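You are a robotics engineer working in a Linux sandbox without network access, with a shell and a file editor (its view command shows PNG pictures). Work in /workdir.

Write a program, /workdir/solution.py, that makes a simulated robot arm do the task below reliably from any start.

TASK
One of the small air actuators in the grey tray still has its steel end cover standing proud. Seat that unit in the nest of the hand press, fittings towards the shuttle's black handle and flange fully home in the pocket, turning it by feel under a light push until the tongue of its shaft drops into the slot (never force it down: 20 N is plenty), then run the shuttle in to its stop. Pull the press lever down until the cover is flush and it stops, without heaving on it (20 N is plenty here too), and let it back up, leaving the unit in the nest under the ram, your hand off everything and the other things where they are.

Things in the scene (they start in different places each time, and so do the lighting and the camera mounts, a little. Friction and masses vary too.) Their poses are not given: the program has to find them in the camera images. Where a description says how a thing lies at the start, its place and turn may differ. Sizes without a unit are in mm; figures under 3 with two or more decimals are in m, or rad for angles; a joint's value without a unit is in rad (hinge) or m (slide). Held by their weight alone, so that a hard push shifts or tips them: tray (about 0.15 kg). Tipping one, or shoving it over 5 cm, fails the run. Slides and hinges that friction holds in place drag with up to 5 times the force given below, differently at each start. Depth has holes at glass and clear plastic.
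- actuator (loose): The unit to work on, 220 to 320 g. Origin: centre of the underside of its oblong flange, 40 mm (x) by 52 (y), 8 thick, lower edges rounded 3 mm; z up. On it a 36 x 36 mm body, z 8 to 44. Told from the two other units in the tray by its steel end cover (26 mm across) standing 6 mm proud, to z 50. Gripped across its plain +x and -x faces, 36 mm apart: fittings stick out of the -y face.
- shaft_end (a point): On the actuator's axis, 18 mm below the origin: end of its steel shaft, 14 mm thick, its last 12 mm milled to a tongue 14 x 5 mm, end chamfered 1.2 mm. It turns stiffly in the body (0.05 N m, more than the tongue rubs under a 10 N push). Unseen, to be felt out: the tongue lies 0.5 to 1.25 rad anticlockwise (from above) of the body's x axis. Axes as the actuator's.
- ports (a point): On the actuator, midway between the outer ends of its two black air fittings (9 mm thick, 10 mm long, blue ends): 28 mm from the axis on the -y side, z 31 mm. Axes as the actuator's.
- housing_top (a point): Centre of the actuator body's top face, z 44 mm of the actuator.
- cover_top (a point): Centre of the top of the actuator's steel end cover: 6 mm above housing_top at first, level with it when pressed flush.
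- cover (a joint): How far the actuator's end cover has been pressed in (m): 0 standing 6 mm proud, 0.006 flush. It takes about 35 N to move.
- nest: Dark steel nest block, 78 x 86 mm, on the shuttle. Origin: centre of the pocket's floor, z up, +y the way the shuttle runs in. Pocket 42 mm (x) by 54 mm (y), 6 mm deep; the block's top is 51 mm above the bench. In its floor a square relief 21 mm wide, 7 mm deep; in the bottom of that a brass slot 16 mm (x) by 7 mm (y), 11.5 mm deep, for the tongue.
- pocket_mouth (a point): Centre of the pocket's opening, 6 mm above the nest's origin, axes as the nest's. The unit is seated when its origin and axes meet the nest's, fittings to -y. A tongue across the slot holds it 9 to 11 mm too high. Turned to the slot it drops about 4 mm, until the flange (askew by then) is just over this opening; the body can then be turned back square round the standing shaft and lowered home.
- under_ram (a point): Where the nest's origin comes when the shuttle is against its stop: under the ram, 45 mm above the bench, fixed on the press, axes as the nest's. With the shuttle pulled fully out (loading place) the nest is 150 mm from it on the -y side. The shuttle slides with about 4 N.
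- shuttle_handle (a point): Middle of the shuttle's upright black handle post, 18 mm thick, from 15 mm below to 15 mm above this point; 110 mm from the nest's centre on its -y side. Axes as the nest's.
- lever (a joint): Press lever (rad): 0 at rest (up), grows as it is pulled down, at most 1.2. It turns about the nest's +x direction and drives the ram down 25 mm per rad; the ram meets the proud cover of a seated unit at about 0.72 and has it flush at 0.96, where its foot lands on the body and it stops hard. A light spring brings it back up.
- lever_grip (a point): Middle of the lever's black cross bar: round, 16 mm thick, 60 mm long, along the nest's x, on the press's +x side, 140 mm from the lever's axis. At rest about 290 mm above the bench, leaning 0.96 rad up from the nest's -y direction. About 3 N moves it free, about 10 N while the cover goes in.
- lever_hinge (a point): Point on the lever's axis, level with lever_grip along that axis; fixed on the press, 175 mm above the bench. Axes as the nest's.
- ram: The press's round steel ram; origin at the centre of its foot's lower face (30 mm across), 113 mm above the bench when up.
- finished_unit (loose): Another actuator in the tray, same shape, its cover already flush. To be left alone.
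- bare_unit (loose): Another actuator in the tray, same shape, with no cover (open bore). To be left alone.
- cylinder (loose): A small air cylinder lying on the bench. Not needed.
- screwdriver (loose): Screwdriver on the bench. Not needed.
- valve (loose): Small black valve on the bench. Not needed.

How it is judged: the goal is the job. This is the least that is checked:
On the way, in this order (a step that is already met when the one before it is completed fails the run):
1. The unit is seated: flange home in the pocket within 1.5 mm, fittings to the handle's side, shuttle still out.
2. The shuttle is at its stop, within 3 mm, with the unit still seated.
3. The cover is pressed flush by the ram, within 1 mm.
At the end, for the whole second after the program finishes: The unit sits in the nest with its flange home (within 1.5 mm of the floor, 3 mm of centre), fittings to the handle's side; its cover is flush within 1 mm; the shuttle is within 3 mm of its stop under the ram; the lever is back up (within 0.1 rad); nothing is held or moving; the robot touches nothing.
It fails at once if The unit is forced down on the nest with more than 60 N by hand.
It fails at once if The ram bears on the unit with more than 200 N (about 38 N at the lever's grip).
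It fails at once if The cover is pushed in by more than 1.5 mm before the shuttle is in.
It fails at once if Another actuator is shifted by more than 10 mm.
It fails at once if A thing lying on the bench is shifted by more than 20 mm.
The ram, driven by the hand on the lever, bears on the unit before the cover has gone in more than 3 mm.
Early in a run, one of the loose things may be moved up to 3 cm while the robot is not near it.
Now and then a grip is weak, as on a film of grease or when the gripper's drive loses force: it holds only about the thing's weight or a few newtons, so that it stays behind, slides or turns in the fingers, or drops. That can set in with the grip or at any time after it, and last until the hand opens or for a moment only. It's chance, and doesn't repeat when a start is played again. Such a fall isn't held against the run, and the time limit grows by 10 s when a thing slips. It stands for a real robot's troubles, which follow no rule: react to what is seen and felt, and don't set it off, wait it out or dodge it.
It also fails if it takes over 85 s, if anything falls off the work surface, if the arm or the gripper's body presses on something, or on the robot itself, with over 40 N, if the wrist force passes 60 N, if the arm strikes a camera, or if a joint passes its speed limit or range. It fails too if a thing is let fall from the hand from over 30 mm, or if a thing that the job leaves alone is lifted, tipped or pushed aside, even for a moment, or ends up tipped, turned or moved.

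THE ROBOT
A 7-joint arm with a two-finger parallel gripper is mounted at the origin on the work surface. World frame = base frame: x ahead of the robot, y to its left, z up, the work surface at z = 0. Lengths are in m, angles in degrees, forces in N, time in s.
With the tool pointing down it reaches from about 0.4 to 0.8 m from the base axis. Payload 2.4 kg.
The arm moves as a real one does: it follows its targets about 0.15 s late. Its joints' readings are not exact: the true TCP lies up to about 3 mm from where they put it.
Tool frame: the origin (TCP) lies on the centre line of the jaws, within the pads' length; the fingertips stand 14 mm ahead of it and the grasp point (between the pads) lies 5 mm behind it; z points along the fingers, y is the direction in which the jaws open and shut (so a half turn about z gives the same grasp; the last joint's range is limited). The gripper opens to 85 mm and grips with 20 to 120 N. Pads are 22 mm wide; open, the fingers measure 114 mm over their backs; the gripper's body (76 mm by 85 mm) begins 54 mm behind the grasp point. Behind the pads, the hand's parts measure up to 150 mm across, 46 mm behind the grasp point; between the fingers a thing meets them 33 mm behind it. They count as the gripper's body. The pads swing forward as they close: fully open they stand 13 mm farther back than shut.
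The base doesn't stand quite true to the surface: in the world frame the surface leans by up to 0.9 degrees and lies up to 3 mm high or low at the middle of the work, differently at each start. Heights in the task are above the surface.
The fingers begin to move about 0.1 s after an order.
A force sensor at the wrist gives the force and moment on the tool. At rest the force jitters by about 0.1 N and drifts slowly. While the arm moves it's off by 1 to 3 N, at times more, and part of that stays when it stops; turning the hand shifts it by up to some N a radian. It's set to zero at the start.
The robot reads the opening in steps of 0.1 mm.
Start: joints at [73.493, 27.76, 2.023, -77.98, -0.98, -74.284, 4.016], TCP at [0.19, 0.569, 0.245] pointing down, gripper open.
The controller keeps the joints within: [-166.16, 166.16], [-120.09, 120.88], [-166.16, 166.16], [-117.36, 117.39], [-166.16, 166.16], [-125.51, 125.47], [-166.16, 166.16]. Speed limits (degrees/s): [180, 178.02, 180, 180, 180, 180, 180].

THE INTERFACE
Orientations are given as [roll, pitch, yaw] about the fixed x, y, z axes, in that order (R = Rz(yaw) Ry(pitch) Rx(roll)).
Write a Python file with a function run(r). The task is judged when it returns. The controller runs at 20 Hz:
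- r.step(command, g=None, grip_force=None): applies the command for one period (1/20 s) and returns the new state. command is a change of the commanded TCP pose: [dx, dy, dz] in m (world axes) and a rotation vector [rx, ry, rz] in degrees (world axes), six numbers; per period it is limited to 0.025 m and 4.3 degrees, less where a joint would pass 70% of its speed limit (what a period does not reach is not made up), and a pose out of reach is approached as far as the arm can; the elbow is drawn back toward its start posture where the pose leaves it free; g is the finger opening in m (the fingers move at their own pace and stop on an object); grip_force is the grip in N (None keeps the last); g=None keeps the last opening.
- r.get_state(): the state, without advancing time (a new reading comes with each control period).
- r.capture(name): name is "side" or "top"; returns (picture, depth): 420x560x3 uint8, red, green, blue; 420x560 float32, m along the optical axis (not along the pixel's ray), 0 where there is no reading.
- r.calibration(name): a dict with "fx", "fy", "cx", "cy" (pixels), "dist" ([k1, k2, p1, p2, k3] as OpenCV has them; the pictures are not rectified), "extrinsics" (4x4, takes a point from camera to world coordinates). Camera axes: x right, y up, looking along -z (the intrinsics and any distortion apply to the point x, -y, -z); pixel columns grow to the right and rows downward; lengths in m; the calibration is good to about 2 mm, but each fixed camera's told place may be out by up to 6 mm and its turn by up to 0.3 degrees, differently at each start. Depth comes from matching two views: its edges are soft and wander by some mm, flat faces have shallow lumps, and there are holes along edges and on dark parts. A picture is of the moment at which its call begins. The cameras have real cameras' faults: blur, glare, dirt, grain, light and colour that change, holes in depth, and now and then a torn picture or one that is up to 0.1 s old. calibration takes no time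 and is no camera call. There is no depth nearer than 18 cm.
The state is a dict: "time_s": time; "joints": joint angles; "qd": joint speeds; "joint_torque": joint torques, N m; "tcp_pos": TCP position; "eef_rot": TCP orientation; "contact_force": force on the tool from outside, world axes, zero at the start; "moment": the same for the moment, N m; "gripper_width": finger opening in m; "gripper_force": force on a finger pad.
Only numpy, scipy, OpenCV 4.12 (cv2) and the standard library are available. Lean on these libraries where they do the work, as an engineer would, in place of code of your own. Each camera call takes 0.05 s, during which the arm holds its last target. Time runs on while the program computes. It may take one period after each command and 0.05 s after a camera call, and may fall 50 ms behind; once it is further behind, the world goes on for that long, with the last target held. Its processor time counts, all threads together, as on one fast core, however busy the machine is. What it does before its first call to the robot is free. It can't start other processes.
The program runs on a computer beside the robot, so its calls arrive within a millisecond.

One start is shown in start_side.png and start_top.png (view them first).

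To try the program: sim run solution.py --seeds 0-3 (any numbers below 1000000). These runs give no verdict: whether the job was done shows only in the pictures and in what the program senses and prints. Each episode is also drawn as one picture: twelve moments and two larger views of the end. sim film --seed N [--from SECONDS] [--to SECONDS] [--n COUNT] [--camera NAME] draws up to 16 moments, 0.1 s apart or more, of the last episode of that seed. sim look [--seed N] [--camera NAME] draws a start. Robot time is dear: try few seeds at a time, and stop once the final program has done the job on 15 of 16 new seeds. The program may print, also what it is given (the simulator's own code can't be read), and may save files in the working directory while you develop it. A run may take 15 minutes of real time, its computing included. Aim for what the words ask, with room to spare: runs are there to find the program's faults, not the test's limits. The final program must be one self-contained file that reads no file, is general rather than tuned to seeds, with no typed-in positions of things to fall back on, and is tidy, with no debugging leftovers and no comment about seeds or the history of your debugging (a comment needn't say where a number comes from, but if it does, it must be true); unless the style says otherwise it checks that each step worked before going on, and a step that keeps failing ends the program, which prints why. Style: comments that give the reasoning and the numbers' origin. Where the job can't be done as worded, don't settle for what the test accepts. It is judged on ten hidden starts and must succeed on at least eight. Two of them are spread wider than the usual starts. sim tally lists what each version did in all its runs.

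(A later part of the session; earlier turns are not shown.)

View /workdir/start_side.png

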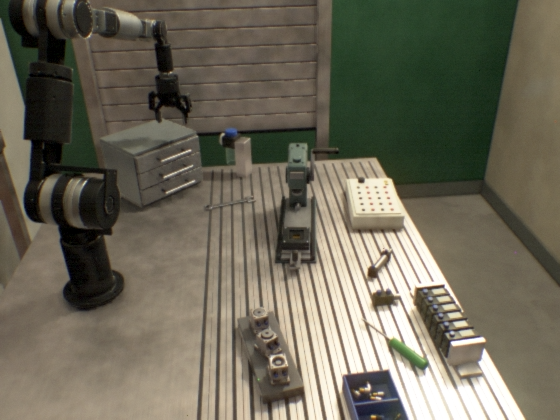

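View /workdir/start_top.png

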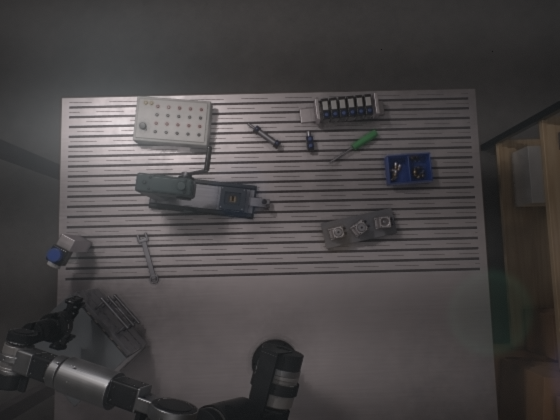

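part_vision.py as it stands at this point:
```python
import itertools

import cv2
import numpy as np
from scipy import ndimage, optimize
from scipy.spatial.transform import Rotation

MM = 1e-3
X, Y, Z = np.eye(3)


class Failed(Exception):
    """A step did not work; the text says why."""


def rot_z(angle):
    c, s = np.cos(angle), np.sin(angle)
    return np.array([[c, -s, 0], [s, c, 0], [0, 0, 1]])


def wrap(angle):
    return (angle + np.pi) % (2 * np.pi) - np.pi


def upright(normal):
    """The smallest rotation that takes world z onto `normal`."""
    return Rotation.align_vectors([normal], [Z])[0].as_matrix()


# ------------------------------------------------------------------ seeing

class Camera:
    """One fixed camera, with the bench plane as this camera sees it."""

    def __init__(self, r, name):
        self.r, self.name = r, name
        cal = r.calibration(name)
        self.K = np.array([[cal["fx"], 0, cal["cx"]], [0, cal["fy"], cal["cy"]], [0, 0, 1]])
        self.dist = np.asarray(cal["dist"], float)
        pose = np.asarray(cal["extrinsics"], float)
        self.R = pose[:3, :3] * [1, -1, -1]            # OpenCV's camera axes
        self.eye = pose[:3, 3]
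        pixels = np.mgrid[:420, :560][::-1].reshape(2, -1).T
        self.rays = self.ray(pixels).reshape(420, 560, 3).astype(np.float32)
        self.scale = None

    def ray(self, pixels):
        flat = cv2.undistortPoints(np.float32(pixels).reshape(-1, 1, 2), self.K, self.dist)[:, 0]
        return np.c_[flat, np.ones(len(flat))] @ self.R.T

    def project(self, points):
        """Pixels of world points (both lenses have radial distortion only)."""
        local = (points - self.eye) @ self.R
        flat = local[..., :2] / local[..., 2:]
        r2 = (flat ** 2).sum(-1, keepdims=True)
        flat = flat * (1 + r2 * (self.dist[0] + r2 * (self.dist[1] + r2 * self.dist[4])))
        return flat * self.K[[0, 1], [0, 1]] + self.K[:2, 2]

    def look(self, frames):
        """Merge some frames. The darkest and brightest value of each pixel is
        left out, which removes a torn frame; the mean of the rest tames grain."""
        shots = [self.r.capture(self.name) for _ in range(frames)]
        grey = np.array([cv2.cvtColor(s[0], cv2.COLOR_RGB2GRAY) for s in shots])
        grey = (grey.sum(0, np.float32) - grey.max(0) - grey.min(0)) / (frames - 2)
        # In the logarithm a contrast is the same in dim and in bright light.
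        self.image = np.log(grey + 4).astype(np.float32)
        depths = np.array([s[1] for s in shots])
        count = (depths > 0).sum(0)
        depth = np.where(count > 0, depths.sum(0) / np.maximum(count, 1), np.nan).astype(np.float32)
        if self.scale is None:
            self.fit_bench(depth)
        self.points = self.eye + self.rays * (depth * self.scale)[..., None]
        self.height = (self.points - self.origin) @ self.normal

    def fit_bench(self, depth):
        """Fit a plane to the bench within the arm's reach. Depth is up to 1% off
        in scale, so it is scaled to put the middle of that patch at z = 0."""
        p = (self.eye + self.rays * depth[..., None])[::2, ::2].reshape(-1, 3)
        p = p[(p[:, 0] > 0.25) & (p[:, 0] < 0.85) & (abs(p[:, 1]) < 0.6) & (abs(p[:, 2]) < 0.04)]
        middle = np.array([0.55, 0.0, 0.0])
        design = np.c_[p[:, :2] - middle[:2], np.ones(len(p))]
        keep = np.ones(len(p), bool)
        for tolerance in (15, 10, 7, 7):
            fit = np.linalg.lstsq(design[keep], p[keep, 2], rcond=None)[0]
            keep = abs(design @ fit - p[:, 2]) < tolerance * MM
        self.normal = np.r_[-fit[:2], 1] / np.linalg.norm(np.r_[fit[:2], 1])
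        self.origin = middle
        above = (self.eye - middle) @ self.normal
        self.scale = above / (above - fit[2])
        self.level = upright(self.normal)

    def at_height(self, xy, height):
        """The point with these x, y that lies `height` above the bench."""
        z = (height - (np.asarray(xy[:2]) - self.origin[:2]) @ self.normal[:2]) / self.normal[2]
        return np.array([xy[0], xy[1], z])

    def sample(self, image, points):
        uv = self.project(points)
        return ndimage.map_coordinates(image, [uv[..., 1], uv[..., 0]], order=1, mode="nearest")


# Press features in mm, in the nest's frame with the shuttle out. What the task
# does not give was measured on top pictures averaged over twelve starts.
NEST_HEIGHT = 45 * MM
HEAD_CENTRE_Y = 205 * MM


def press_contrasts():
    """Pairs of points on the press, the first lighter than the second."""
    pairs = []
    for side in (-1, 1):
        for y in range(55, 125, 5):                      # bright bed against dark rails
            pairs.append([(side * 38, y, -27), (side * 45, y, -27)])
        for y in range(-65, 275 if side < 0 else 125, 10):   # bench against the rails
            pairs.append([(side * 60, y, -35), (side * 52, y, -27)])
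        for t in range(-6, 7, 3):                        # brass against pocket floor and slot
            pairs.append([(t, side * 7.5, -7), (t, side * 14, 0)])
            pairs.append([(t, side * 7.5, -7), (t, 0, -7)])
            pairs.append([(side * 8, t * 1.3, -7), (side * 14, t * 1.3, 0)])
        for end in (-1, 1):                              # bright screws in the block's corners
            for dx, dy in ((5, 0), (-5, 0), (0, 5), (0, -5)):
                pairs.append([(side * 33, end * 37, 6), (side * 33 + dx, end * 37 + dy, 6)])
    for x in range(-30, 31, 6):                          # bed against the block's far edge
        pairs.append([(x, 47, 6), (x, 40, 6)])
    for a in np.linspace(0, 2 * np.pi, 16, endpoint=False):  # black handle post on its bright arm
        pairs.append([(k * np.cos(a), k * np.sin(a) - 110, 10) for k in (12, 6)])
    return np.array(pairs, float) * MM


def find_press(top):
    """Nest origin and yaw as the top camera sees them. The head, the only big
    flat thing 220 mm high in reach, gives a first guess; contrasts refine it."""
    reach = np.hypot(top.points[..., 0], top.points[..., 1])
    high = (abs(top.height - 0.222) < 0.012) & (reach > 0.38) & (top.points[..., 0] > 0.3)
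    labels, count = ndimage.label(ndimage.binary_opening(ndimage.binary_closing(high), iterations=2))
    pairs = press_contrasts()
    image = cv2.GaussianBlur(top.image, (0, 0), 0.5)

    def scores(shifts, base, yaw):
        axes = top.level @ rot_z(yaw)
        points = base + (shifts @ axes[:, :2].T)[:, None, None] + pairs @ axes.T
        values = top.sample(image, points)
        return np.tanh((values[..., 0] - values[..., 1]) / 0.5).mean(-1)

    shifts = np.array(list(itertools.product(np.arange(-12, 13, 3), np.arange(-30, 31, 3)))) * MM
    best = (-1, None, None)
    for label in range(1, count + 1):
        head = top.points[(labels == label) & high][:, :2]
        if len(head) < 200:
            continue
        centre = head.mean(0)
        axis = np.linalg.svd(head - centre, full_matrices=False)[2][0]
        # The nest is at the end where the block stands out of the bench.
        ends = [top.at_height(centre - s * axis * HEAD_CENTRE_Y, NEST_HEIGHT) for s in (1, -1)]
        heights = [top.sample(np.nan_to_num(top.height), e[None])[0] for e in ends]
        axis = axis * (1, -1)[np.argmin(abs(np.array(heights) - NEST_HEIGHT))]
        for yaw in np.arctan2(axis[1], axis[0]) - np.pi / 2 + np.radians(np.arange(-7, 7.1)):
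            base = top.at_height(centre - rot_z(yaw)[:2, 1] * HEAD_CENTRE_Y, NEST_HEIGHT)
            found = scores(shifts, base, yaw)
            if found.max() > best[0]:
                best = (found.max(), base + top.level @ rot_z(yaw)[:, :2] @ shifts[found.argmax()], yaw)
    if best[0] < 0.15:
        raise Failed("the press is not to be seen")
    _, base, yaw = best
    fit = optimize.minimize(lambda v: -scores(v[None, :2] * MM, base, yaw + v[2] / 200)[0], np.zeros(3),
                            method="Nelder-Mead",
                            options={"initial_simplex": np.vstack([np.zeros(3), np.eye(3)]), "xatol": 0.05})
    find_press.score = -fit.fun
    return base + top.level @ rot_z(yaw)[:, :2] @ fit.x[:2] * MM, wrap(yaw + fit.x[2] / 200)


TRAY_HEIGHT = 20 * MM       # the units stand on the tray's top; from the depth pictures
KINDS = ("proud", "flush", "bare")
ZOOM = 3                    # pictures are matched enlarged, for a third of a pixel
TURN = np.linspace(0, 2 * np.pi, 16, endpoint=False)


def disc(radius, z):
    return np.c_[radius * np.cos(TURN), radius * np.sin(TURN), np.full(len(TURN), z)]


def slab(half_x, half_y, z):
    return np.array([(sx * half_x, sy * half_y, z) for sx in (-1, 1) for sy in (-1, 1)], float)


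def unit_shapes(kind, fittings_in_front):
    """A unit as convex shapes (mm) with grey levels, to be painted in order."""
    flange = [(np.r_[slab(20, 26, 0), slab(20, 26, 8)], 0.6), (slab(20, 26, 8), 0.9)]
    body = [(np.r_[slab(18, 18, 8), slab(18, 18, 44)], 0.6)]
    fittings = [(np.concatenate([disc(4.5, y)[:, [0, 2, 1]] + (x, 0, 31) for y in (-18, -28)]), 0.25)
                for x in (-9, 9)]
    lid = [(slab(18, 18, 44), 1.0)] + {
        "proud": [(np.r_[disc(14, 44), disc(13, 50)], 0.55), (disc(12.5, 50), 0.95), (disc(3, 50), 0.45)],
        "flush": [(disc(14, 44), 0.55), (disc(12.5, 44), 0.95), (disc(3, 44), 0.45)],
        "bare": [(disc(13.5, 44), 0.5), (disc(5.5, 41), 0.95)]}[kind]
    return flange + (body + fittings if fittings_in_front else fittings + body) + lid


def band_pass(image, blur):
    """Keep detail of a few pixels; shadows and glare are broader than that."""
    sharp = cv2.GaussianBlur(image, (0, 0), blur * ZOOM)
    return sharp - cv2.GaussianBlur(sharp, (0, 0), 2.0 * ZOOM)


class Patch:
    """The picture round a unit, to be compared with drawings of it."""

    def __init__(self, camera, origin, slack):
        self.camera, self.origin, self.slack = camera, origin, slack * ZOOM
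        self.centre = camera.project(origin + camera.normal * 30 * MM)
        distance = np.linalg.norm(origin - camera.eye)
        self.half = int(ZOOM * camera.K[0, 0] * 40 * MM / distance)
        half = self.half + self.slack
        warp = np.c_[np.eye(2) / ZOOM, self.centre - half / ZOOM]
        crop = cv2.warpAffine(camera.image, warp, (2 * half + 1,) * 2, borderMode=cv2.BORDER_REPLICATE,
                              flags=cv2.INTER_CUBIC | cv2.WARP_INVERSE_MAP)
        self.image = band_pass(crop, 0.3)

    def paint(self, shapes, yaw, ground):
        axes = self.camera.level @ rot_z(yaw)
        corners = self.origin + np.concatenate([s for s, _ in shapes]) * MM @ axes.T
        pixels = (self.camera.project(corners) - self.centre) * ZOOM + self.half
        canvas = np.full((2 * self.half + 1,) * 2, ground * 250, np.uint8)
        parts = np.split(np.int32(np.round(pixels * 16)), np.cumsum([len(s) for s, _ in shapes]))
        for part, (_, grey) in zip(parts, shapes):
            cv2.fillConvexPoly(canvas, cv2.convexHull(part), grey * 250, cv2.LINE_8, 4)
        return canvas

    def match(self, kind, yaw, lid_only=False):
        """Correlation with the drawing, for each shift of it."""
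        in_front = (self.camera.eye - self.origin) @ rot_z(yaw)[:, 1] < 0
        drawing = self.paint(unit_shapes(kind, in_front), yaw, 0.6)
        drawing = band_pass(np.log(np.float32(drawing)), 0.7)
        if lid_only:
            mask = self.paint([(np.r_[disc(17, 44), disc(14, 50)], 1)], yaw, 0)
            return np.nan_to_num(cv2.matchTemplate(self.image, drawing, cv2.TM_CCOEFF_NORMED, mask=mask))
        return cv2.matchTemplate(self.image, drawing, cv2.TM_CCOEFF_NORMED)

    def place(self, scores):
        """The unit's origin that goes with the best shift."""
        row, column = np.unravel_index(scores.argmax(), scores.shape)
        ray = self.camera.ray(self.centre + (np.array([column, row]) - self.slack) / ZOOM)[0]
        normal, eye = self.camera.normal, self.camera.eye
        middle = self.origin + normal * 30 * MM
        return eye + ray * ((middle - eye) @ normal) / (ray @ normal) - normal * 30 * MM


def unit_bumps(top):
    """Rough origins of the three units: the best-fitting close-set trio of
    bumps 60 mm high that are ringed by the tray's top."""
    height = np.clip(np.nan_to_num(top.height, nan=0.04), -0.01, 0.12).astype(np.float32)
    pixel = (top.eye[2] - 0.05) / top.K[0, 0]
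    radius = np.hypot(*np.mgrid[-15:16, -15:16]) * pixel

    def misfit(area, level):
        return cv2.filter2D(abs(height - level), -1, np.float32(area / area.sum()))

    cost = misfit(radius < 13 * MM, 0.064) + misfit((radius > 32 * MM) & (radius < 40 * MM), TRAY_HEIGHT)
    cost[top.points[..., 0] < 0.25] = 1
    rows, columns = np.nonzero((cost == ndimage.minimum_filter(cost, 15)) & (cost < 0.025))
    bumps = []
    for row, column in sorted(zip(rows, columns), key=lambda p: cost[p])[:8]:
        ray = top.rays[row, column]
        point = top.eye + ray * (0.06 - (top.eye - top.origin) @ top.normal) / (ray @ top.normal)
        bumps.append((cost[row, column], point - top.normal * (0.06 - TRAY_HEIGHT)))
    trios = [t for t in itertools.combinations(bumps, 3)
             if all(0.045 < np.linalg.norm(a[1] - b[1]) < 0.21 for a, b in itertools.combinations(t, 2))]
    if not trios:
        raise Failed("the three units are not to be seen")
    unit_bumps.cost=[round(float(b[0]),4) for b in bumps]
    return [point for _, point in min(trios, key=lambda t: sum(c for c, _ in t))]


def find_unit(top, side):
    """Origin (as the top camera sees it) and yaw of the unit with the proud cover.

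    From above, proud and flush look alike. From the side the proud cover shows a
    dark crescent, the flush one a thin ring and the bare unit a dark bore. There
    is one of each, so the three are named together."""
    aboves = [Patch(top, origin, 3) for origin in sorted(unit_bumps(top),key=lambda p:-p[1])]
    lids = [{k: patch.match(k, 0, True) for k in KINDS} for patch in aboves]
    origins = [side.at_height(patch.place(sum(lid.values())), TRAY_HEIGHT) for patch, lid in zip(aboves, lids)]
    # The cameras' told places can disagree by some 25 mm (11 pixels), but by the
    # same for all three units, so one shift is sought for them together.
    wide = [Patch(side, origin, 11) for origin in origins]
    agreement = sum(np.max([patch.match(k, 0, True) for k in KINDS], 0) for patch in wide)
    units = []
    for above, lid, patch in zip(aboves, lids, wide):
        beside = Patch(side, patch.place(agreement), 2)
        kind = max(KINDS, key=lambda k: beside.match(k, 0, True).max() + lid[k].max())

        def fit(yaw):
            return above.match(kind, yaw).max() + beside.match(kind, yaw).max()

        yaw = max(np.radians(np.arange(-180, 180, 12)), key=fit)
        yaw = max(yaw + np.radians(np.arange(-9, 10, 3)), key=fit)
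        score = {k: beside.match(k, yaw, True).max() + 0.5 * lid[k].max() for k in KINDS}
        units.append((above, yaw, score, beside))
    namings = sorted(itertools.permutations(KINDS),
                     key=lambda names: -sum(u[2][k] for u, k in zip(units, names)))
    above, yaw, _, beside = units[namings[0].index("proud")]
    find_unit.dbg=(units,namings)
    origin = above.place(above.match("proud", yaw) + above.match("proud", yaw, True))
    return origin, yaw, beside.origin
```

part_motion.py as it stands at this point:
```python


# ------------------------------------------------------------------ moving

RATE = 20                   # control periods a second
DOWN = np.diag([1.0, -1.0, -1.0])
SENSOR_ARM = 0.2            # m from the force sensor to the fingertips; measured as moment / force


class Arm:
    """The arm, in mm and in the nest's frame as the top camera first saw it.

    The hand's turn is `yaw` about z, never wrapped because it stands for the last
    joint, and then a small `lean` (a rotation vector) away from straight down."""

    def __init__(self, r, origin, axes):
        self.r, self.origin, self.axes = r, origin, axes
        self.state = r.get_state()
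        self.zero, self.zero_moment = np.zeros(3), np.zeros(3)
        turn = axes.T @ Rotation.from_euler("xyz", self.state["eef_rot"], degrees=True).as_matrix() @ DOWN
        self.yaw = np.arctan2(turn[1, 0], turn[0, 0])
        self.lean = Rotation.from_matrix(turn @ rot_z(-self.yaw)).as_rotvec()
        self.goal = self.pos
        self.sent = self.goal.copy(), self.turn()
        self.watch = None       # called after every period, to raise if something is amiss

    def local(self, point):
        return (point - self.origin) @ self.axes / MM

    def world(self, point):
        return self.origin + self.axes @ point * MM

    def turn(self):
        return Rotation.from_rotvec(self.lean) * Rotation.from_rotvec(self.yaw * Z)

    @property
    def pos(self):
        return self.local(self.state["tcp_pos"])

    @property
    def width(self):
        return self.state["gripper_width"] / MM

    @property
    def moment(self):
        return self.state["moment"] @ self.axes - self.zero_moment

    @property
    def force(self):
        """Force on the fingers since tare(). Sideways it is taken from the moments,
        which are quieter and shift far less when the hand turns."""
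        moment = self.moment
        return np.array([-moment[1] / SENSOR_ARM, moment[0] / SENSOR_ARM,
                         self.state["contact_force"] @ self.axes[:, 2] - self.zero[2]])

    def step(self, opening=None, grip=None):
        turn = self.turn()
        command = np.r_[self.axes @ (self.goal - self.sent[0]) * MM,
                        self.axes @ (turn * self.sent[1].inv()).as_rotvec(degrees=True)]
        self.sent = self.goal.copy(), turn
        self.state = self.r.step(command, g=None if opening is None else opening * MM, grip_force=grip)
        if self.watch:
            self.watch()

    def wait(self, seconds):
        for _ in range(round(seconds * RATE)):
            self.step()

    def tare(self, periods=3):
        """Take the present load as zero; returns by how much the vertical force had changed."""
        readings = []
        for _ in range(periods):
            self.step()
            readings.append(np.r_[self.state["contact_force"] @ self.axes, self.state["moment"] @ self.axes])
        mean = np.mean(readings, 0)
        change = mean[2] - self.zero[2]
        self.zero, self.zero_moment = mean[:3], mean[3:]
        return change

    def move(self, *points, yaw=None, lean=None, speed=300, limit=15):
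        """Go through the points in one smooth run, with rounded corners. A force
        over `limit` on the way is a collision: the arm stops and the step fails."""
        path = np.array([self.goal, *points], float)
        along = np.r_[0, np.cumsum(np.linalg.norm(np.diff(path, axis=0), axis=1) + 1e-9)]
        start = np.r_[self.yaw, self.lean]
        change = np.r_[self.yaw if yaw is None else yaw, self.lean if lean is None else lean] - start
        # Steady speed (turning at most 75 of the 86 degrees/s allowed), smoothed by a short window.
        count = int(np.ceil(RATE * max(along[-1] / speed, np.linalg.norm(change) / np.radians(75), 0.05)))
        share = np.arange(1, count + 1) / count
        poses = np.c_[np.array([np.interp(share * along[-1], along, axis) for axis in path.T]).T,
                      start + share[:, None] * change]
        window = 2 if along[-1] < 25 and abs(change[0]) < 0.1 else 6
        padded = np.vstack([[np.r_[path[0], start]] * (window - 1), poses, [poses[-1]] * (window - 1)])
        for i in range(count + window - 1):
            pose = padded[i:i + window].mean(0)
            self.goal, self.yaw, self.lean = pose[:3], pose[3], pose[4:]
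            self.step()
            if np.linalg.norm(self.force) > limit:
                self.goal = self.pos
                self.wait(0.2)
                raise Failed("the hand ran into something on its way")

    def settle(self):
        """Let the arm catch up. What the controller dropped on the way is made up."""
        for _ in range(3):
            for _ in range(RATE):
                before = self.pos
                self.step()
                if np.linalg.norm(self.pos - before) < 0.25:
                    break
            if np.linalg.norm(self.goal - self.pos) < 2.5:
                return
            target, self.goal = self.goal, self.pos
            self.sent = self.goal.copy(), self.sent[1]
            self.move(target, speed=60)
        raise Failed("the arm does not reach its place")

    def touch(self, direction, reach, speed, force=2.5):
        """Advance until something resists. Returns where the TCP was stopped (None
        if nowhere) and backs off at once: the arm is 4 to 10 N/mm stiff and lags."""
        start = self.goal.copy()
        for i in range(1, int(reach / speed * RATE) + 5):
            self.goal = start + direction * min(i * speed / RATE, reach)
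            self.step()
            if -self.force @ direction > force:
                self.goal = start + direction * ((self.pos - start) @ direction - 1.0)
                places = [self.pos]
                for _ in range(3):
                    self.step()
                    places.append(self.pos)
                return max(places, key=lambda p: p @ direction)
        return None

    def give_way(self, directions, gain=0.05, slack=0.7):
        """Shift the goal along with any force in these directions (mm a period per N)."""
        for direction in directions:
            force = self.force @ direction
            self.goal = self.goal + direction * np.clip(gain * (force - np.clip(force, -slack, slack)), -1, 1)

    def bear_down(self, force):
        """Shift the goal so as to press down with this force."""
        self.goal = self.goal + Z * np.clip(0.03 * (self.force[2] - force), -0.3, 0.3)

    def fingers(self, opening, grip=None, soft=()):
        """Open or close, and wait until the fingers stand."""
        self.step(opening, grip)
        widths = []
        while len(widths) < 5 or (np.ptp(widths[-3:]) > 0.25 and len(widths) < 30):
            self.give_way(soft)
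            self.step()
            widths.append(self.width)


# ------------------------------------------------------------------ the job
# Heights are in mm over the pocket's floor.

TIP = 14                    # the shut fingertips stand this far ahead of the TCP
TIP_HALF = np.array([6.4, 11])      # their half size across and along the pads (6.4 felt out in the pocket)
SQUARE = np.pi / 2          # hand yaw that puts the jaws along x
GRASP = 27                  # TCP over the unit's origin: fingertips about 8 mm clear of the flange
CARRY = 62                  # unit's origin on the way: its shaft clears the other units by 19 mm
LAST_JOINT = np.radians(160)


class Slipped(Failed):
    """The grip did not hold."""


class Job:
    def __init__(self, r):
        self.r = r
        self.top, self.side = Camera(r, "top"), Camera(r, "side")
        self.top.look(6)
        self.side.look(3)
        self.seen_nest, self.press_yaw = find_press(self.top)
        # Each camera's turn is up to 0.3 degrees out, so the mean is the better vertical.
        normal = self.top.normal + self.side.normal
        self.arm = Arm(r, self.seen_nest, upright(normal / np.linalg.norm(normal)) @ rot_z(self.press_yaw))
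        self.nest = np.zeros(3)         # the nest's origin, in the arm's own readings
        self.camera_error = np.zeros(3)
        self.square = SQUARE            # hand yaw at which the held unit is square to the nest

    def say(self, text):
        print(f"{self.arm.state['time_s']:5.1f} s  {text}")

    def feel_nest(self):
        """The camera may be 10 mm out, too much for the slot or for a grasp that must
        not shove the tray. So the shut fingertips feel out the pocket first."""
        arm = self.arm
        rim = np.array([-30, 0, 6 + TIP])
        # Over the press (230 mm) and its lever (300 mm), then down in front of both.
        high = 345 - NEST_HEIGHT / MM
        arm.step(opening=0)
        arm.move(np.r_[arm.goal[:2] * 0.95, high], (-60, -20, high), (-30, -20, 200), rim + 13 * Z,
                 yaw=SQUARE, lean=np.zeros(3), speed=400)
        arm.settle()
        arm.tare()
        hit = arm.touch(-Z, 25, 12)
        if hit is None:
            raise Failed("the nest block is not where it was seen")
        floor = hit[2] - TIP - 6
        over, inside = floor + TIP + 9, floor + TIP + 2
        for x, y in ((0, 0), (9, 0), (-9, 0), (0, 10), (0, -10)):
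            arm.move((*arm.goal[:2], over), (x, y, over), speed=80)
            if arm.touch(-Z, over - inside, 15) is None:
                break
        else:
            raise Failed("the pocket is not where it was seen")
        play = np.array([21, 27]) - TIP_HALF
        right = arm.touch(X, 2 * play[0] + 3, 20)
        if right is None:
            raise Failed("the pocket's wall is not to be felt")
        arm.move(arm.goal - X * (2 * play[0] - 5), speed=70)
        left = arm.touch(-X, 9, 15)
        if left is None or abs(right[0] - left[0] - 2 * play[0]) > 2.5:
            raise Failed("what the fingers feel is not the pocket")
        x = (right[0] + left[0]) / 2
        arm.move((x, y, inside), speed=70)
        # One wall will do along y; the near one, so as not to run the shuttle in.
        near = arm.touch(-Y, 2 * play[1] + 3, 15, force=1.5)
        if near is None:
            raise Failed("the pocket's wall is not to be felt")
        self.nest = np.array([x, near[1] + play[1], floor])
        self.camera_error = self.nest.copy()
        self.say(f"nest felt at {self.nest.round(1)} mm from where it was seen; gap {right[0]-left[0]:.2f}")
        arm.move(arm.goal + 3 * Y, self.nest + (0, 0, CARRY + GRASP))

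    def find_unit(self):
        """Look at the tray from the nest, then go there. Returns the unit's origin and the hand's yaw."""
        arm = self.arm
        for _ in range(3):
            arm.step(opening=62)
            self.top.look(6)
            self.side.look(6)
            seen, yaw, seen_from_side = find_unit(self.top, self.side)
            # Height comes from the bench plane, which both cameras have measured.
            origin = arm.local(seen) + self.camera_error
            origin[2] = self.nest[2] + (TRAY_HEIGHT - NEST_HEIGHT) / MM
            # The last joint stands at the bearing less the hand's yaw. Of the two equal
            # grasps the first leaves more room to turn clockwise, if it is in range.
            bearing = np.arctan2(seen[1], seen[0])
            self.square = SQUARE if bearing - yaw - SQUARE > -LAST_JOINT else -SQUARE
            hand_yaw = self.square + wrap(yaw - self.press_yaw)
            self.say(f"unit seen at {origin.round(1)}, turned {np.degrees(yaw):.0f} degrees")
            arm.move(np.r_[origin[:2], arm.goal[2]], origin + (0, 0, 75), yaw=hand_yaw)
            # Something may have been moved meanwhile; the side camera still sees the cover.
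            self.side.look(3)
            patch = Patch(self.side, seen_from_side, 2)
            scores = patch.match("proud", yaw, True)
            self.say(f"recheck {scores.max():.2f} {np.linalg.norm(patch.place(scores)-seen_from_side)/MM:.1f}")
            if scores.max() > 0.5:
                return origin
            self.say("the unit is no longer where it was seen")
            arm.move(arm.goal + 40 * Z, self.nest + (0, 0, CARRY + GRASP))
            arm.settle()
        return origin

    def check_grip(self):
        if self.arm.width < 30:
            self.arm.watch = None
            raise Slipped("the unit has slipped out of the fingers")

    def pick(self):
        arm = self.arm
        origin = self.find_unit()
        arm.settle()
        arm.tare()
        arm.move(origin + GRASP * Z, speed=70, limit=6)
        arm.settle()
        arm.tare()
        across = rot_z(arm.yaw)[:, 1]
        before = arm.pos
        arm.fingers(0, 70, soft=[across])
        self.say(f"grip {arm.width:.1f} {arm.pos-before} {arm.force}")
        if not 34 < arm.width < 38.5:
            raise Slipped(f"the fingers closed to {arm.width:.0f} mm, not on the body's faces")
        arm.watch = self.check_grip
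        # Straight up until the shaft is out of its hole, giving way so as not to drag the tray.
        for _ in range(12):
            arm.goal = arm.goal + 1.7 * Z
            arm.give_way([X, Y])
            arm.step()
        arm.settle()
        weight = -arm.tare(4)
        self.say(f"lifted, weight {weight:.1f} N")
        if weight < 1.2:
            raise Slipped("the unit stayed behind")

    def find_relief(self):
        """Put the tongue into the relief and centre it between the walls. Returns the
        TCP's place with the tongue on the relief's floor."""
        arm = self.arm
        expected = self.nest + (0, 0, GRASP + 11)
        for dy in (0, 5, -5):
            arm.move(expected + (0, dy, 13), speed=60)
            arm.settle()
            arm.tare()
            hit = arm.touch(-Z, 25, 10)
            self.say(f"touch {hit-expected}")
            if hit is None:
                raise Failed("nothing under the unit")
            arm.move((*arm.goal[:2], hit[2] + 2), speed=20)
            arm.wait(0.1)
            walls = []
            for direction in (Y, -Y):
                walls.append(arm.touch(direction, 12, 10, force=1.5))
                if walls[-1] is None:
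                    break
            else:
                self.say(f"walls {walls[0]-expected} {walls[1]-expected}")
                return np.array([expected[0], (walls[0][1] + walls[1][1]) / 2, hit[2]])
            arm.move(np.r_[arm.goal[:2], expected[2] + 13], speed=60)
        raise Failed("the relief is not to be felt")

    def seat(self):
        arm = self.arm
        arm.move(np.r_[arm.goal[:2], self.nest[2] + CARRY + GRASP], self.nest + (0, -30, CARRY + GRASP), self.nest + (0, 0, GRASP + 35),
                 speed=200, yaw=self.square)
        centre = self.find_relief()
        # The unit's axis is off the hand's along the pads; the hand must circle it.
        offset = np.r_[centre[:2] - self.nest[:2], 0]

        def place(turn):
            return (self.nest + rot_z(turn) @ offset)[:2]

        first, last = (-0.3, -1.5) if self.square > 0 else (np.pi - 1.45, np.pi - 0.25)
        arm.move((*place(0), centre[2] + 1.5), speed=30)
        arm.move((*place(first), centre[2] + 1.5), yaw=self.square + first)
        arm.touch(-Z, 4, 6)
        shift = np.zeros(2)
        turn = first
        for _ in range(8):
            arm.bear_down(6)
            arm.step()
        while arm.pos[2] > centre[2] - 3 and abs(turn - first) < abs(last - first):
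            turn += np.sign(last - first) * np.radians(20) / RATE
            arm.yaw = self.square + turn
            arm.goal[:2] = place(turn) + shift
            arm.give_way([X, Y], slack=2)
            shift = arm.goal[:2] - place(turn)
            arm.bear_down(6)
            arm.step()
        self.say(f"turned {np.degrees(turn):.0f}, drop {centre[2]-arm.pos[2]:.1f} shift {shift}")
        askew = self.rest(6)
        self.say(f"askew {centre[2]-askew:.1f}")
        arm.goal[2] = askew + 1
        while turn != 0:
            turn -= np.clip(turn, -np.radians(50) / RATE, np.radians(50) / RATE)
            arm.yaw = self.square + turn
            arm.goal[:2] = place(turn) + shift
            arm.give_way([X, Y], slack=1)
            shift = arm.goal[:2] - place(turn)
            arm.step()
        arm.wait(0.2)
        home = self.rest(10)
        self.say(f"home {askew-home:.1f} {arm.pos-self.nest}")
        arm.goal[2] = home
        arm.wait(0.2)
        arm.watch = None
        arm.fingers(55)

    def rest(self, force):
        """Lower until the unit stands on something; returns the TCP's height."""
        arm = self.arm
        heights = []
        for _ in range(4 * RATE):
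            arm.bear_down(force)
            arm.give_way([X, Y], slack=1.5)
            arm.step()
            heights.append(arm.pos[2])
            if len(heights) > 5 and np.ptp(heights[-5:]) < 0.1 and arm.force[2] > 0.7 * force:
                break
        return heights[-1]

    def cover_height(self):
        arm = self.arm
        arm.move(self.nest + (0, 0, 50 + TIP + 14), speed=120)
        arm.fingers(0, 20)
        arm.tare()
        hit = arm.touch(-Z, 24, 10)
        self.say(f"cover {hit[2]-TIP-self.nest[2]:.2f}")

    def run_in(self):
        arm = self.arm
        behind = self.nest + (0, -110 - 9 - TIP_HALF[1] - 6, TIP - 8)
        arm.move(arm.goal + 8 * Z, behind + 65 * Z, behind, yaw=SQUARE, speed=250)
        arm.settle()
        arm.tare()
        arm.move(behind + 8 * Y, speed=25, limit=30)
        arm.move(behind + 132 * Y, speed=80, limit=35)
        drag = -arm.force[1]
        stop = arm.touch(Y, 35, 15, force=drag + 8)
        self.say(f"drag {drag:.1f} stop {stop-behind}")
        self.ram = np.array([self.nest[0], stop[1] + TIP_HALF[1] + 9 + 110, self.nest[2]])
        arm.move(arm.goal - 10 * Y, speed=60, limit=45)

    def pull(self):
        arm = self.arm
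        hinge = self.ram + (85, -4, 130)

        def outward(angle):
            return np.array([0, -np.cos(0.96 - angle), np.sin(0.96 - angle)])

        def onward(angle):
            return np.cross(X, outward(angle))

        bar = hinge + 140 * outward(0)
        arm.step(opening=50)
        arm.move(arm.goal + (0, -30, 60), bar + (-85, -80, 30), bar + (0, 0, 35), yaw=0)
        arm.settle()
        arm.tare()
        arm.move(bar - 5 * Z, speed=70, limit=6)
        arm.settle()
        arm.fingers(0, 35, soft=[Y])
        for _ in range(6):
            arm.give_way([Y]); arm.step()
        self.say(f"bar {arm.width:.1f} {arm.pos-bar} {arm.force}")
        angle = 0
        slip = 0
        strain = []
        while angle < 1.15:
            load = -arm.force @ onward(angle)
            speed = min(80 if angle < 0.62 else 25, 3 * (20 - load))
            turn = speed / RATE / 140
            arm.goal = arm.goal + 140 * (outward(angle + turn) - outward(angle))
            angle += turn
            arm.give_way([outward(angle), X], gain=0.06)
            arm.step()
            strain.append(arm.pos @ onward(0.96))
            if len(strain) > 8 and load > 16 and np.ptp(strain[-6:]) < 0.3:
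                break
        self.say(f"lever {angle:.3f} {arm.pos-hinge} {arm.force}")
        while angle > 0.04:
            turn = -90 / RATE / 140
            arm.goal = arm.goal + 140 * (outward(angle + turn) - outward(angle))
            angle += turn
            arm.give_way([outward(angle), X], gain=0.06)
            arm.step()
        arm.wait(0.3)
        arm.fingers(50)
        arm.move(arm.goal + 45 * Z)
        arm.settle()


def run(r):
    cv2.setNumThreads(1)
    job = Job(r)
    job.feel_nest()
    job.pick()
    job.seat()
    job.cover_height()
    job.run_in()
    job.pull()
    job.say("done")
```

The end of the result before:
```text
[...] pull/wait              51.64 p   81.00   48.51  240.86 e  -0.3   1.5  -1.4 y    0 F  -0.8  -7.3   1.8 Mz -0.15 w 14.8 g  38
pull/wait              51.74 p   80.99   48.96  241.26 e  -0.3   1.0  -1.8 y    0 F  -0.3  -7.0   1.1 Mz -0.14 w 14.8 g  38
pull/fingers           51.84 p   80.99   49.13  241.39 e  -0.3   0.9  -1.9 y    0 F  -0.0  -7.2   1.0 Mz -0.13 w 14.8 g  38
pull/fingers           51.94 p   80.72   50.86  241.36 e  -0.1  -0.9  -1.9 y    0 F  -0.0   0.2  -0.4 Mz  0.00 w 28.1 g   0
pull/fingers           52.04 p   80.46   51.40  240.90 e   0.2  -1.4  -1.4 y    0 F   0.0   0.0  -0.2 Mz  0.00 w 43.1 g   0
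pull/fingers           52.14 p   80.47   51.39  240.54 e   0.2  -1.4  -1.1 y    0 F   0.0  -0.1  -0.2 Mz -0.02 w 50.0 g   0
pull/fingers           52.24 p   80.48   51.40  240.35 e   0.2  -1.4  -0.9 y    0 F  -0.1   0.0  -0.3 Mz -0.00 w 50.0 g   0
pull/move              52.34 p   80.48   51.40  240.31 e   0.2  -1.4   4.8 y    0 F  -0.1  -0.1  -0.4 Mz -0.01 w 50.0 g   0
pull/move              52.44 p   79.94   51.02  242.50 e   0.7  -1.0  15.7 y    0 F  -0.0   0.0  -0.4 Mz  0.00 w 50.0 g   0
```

```bash
cd /workdir; sed -i 's/^TRAY_HEIGHT = 20/TRAY_HEIGHT = 24/' part_vision.py; sed -i 's/arm.fingers(0, 35, soft/arm.fingers(0, 22, soft/' part_motion.py; cat part_vision.py part_motion.py part_dev.py > dev.py; sim run dev.py --seeds 16-23
```

```text
seed 16: ran (54.33 s, 0.38 s of it while the program computed)
  peaks (forces smoothed over 0.04 s; joint_speed as a share of its limit): {'wrist_N': 26.21, 'joint_speed': 0.44}
  printed:
     10.1 s  nest felt at [2.5 5.  1.9] mm from where it was seen; gap 29.22
     10.7 s  unit seen at [-151.3 -284.4  -19.1], turned 24 degrees
     13.1 s  recheck 0.83 1.1
     15.2 s  grip 35.1 [ 0.20026436  0.03857345 -0.00775952] [-1.4899082   0.32639867 15.89626084]
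     16.3 s  lifted, weight 3.2 N
     21.0 s  touch [ 0.15300501 -0.04036087 -0.41608555]
     22.8 s  walls [-0.16155935  3.45331181  2.06004235] [ 0.12035545 -4.13811579  2.26782171]
     26.7 s  turned -59, drop 3.1 shift [0. 0.]
     27.4 s  askew 4.6
     30.7 s  home 6.1 [ 0.04309034 -0.27919839 26.91129692]
     34.5 s  cover 49.92
     40.2 s  drag 3.9 stop [ -0.16806931 153.35605383   1.07382327]
     44.6 s  bar 15.1 [ 0.05956593  1.15563822 -4.77852945] [ 1.38929381  2.76270571 -4.40852033]
     50.0 s  lever 1.001 [  -0.33421486 -136.32438873   -9.411371  ] [ 0.86726474 -0.21175777 18.52521893]
     53.0 s  done
    data/log_20201840.pkl
    j4min -105.7 j7 -150 12
seed 17: ran (33.98 s, 0.42 s of it while the program computed)
  peaks (forces smoothed over 0.04 s; joint_speed as a share of its limit): {'wrist_N': 18.06, 'joint_speed': 0.34}
  printed:
     11.1 s  nest felt at [ 7.9 -8.5  0.8] mm from where it was seen; gap 29.21
     11.7 s  unit seen at [-109.5 -356.6  -20.2], turned -18 degrees
     14.2 s  recheck 0.88 0.0
     16.4 s  grip 35.1 [ 0.14622838 -0.04664793  0.11349301] [-0.81116789  1.92661104 17.80375974]
     17.5 s  lifted, weight 3.0 N
     22.3 s  touch [ 0.23994691  0.22366343 -0.82802435]
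     26.4 s  touch [0.3041005  5.14520155 1.18860024]
     31.0 s  touch [ 0.46338397 -5.01700288 10.96045797]
    Traceback (most recent call last):
      File "/workdir/dev.py", line 773, in run
        try: _run(r)
             ~~~~^^^
      File "/workdir/dev.py", line 754, in run
        job.seat()
        ~~~~~~~~^^
      File "/workdir/dev.py", line 623, in seat
        centre = self.find_relief()
      File "/workdir/dev.py", line 617, in find_relief
        raise Failed("the relief is not to be felt")
    program.Failed: the relief is not to be felt
    data/log_20176045.pkl
    j4min -111.1 j7 -110 4
seed 18: ran (6.65 s)
  peaks (forces smoothed over 0.04 s; joint_speed as a share of its limit): {'wrist_N': 31.5, 'joint_speed': 0.36}
  printed:
    Traceback (most recent call last):
      File "/workdir/dev.py", line 773, in run
        try: _run(r)
             ~~~~^^^
      File "/workdir/dev.py", line 752, in run
        job.feel_nest()
        ~~~~~~~~~~~~~^^
      File "/workdir/dev.py", line 508, in feel_nest
        arm.move((*arm.goal[:2], over), (x, y, over), speed=80)
        ~~~~~~~~^^^^^^^^^^^^^^^^^^^^^^^^^^^^^^^^^^^^^^^^^^^^^^^
      File "/workdir/dev.py", line 405, in move
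        raise Failed("the hand ran into something on its way")
    program.Failed: the hand ran into something on its way
    data/log_20119958.pkl
    j4min -115.3 j7 -88 4
seed 19: ran (54.09 s, 0.34 s of it while the program computed)
  peaks (forces smoothed over 0.04 s; joint_speed as a share of its limit): {'wrist_N': 28.05, 'joint_speed': 0.42}
  printed:
     10.8 s  nest felt at [-2.4 -8.9  0.1] mm from where it was seen; gap 29.14
     11.4 s  unit seen at [  34.1 -219.8  -20.9], turned -24 degrees
     13.4 s  recheck 0.78 1.6
     15.8 s  grip 35.1 [-0.07617711  0.07174833 -0.09282946] [ 0.51705792 -0.05467809  0.46139596]
     16.8 s  lifted, weight 2.9 N
     20.7 s  touch [0.31917151 0.42296432 1.44693229]
     22.6 s  walls [0.20192898 4.60831696 5.12213156] [ 0.15843299 -2.68049375  4.07374409]
     26.7 s  turned -62, drop 3.1 shift [0. 0.]
     27.4 s  askew 4.6
     30.7 s  home 6.0 [ 0.08693124  1.11645228 28.85846966]
     34.5 s  cover 49.96
     39.8 s  drag 3.6 stop [  0.1899198  146.12550069   0.66480762]
     44.4 s  bar 15.1 [ 0.0879655   1.01007936 -4.27299954] [ 1.21329559  2.22705905 -2.80979342]
     49.7 s  lever 0.982 [  -1.08509782 -137.30626983   -8.29083541] [-1.44233829 -0.12214069 24.3124697 ]
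     52.8 s  done
    data/log_20197910.pkl
    j4min -106.6 j7 -91 21
seed 20: ran (54.13 s, 0.43 s of it while the program computed)
  peaks (forces smoothed over 0.04 s; joint_speed as a share of its limit): {'wrist_N': 21.45, 'joint_speed': 0.42}
  printed:
      9.9 s  nest felt at [1.9 4.6 1.1] mm from where it was seen; gap 29.28
     10.5 s  unit seen at [-100.4 -251.7  -19.9], turned -12 degrees
     12.7 s  recheck 0.67 1.6
     14.9 s  grip 35.2 [ 0.11313396 -0.01033684  0.21435567] [-2.2841778  0.0890962 21.3753004]
     15.9 s  lifted, weight 2.9 N
     20.2 s  touch [0.26935957 0.29038459 0.92520557]
     21.7 s  walls [0.46218719 5.81889948 4.59016515] [1.08063452 4.1615121  4.36787228]
     26.4 s  turned -86, drop -3.2 shift [-0.40729187  0.        ]
     27.0 s  askew -3.1
     29.7 s  home -0.3 [-3.89226394e-02  5.19063891e+00  4.22968866e+01]
     32.4 s  cover 61.13
     37.3 s  drag 3.3 stop [  0.32537651 142.65889715   0.94520583]
     41.9 s  bar 15.1 [ 0.15492437  0.98451586 -4.26846961] [ 1.21069191  2.23741339 -2.78601428]
     49.5 s  lever 1.156 [  -0.20375641 -135.75199399  -27.86528524] [0.22561056 0.15285624 7.77151284]
     52.8 s  done
    data/log_20212045.pkl
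    j4min -115.0 j7 -98 22
seed 21: ran (53.88 s, 0.38 s of it while the program computed)
  peaks (forces smoothed over 0.04 s; joint_speed as a share of its limit): {'wrist_N': 28.43, 'joint_speed': 0.39}
  printed:
     10.6 s  nest felt at [ -4.4 -11.5   0.4] mm from where it was seen; gap 29.14
     11.2 s  unit seen at [ 119.9 -294.9  -20.6], turned 9 degrees
     13.4 s  recheck 0.67 0.8
     16.0 s  grip 35.4 [ 0.20877737 -0.08871929  0.19951849] [-1.03463008  1.47947982 12.71342123]
     17.0 s  lifted, weight 2.5 N
     21.7 s  touch [-0.03865346 -1.01645766 -2.66820641]
     23.5 s  walls [-0.52993908  2.01767652 -2.22263136] [-0.37608979 -6.05806215 -1.81936797]
     27.0 s  turned -60, drop 3.1 shift [0.         0.00015426]
     27.7 s  askew 4.6
     30.8 s  home 6.0 [-1.57335772e-02 -2.04764684e+00  2.47091566e+01]
     34.4 s  cover 50.02
     39.8 s  drag 3.6 stop [ 1.06638333e-01  1.45810343e+02 -1.11602150e+00]
     44.4 s  bar 15.1 [-0.37790619  0.00856002 -6.49551852] [-0.08978107  2.76103735 -3.52855953]
     49.5 s  lever 0.985 [  -1.42038793 -137.18647574  -10.1924654 ] [-1.67981836 -0.54588436 23.37498053]
     52.6 s  done
    data/log_20268080.pkl
    j4min -107.0 j7 -106 36
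seed 22: ran (53.09 s, 0.34 s of it while the program computed)
  peaks (forces smoothed over 0.04 s; joint_speed as a share of its limit): {'wrist_N': 27.38, 'joint_speed': 0.43}
  printed:
     10.5 s  nest felt at [ 0.7 -0.5 -2.2] mm from where it was seen; gap 29.13
     11.1 s  unit seen at [ -62.1 -217.8  -23.2], turned 3 degrees
     13.1 s  recheck 0.79 1.5
     15.3 s  grip 35.1 [0.11968542 0.12372235 0.05957237] [-1.11220187  0.9585068  13.14376996]
     16.4 s  lifted, weight 3.1 N
     20.6 s  touch [ 0.26109717  0.29628846 -0.59514069]
     22.5 s  walls [0.0749642  3.82151673 2.63862657] [ 0.2794734  -3.78375546  2.38443132]
     26.3 s  turned -57, drop 3.1 shift [0. 0.]
     27.0 s  askew 4.7
     30.2 s  home 6.0 [ 0.21412366  0.06041708 26.70392163]
     34.1 s  cover 50.00
     38.9 s  drag 3.7 stop [  0.53948311 139.39385214   0.64829375]
     43.4 s  bar 15.1 [ 0.19143834  0.86526529 -4.19809   ] [ 0.8330619   1.80985279 -1.87836881]
     48.7 s  lever 0.989 [  -0.84396858 -137.48986652   -7.68203857] [-1.58024283 -0.09037482 22.92493131]
     51.8 s  done
    data/log_20281130.pkl
    j4min -105.5 j7 -99 20
seed 23: ran (6.51 s, 0.06 s of it while the program computed)
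  peaks (forces smoothed over 0.04 s; joint_speed as a share of its limit): {'wrist_N': 31.64, 'joint_speed': 0.32}
  printed:
    Traceback (most recent call last):
      File "/workdir/dev.py", line 773, in run
        try: _run(r)
             ~~~~^^^
      File "/workdir/dev.py", line 752, in run
        job.feel_nest()
        ~~~~~~~~~~~~~^^
      File "/workdir/dev.py", line 508, in feel_nest
        arm.move((*arm.goal[:2], over), (x, y, over), speed=80)
        ~~~~~~~~^^^^^^^^^^^^^^^^^^^^^^^^^^^^^^^^^^^^^^^^^^^^^^^
      File "/workdir/dev.py", line 405, in move
        raise Failed("the hand ran into something on its way")
    program.Failed: the hand ran into something on its way
    data/log_20220531.pkl
    j4min -108.6 j7 -73 4
seed 16 drawn, picture: /workdir/pics/film_46_16.png
seed 17 drawn, picture: /workdir/pics/film_46_17.png
seed 18 drawn, picture: /workdir/pics/film_46_18.png
seed 19 drawn, picture: /workdir/pics/film_46_19.png
seed 20 drawn, picture: /workdir/pics/film_46_20.png
seed 21 drawn, picture: /workdir/pics/film_46_21.png
seed 22 drawn, picture: /workdir/pics/film_46_22.png
seed 23 drawn, picture: /workdir/pics/film_46_23.png
8 run
```

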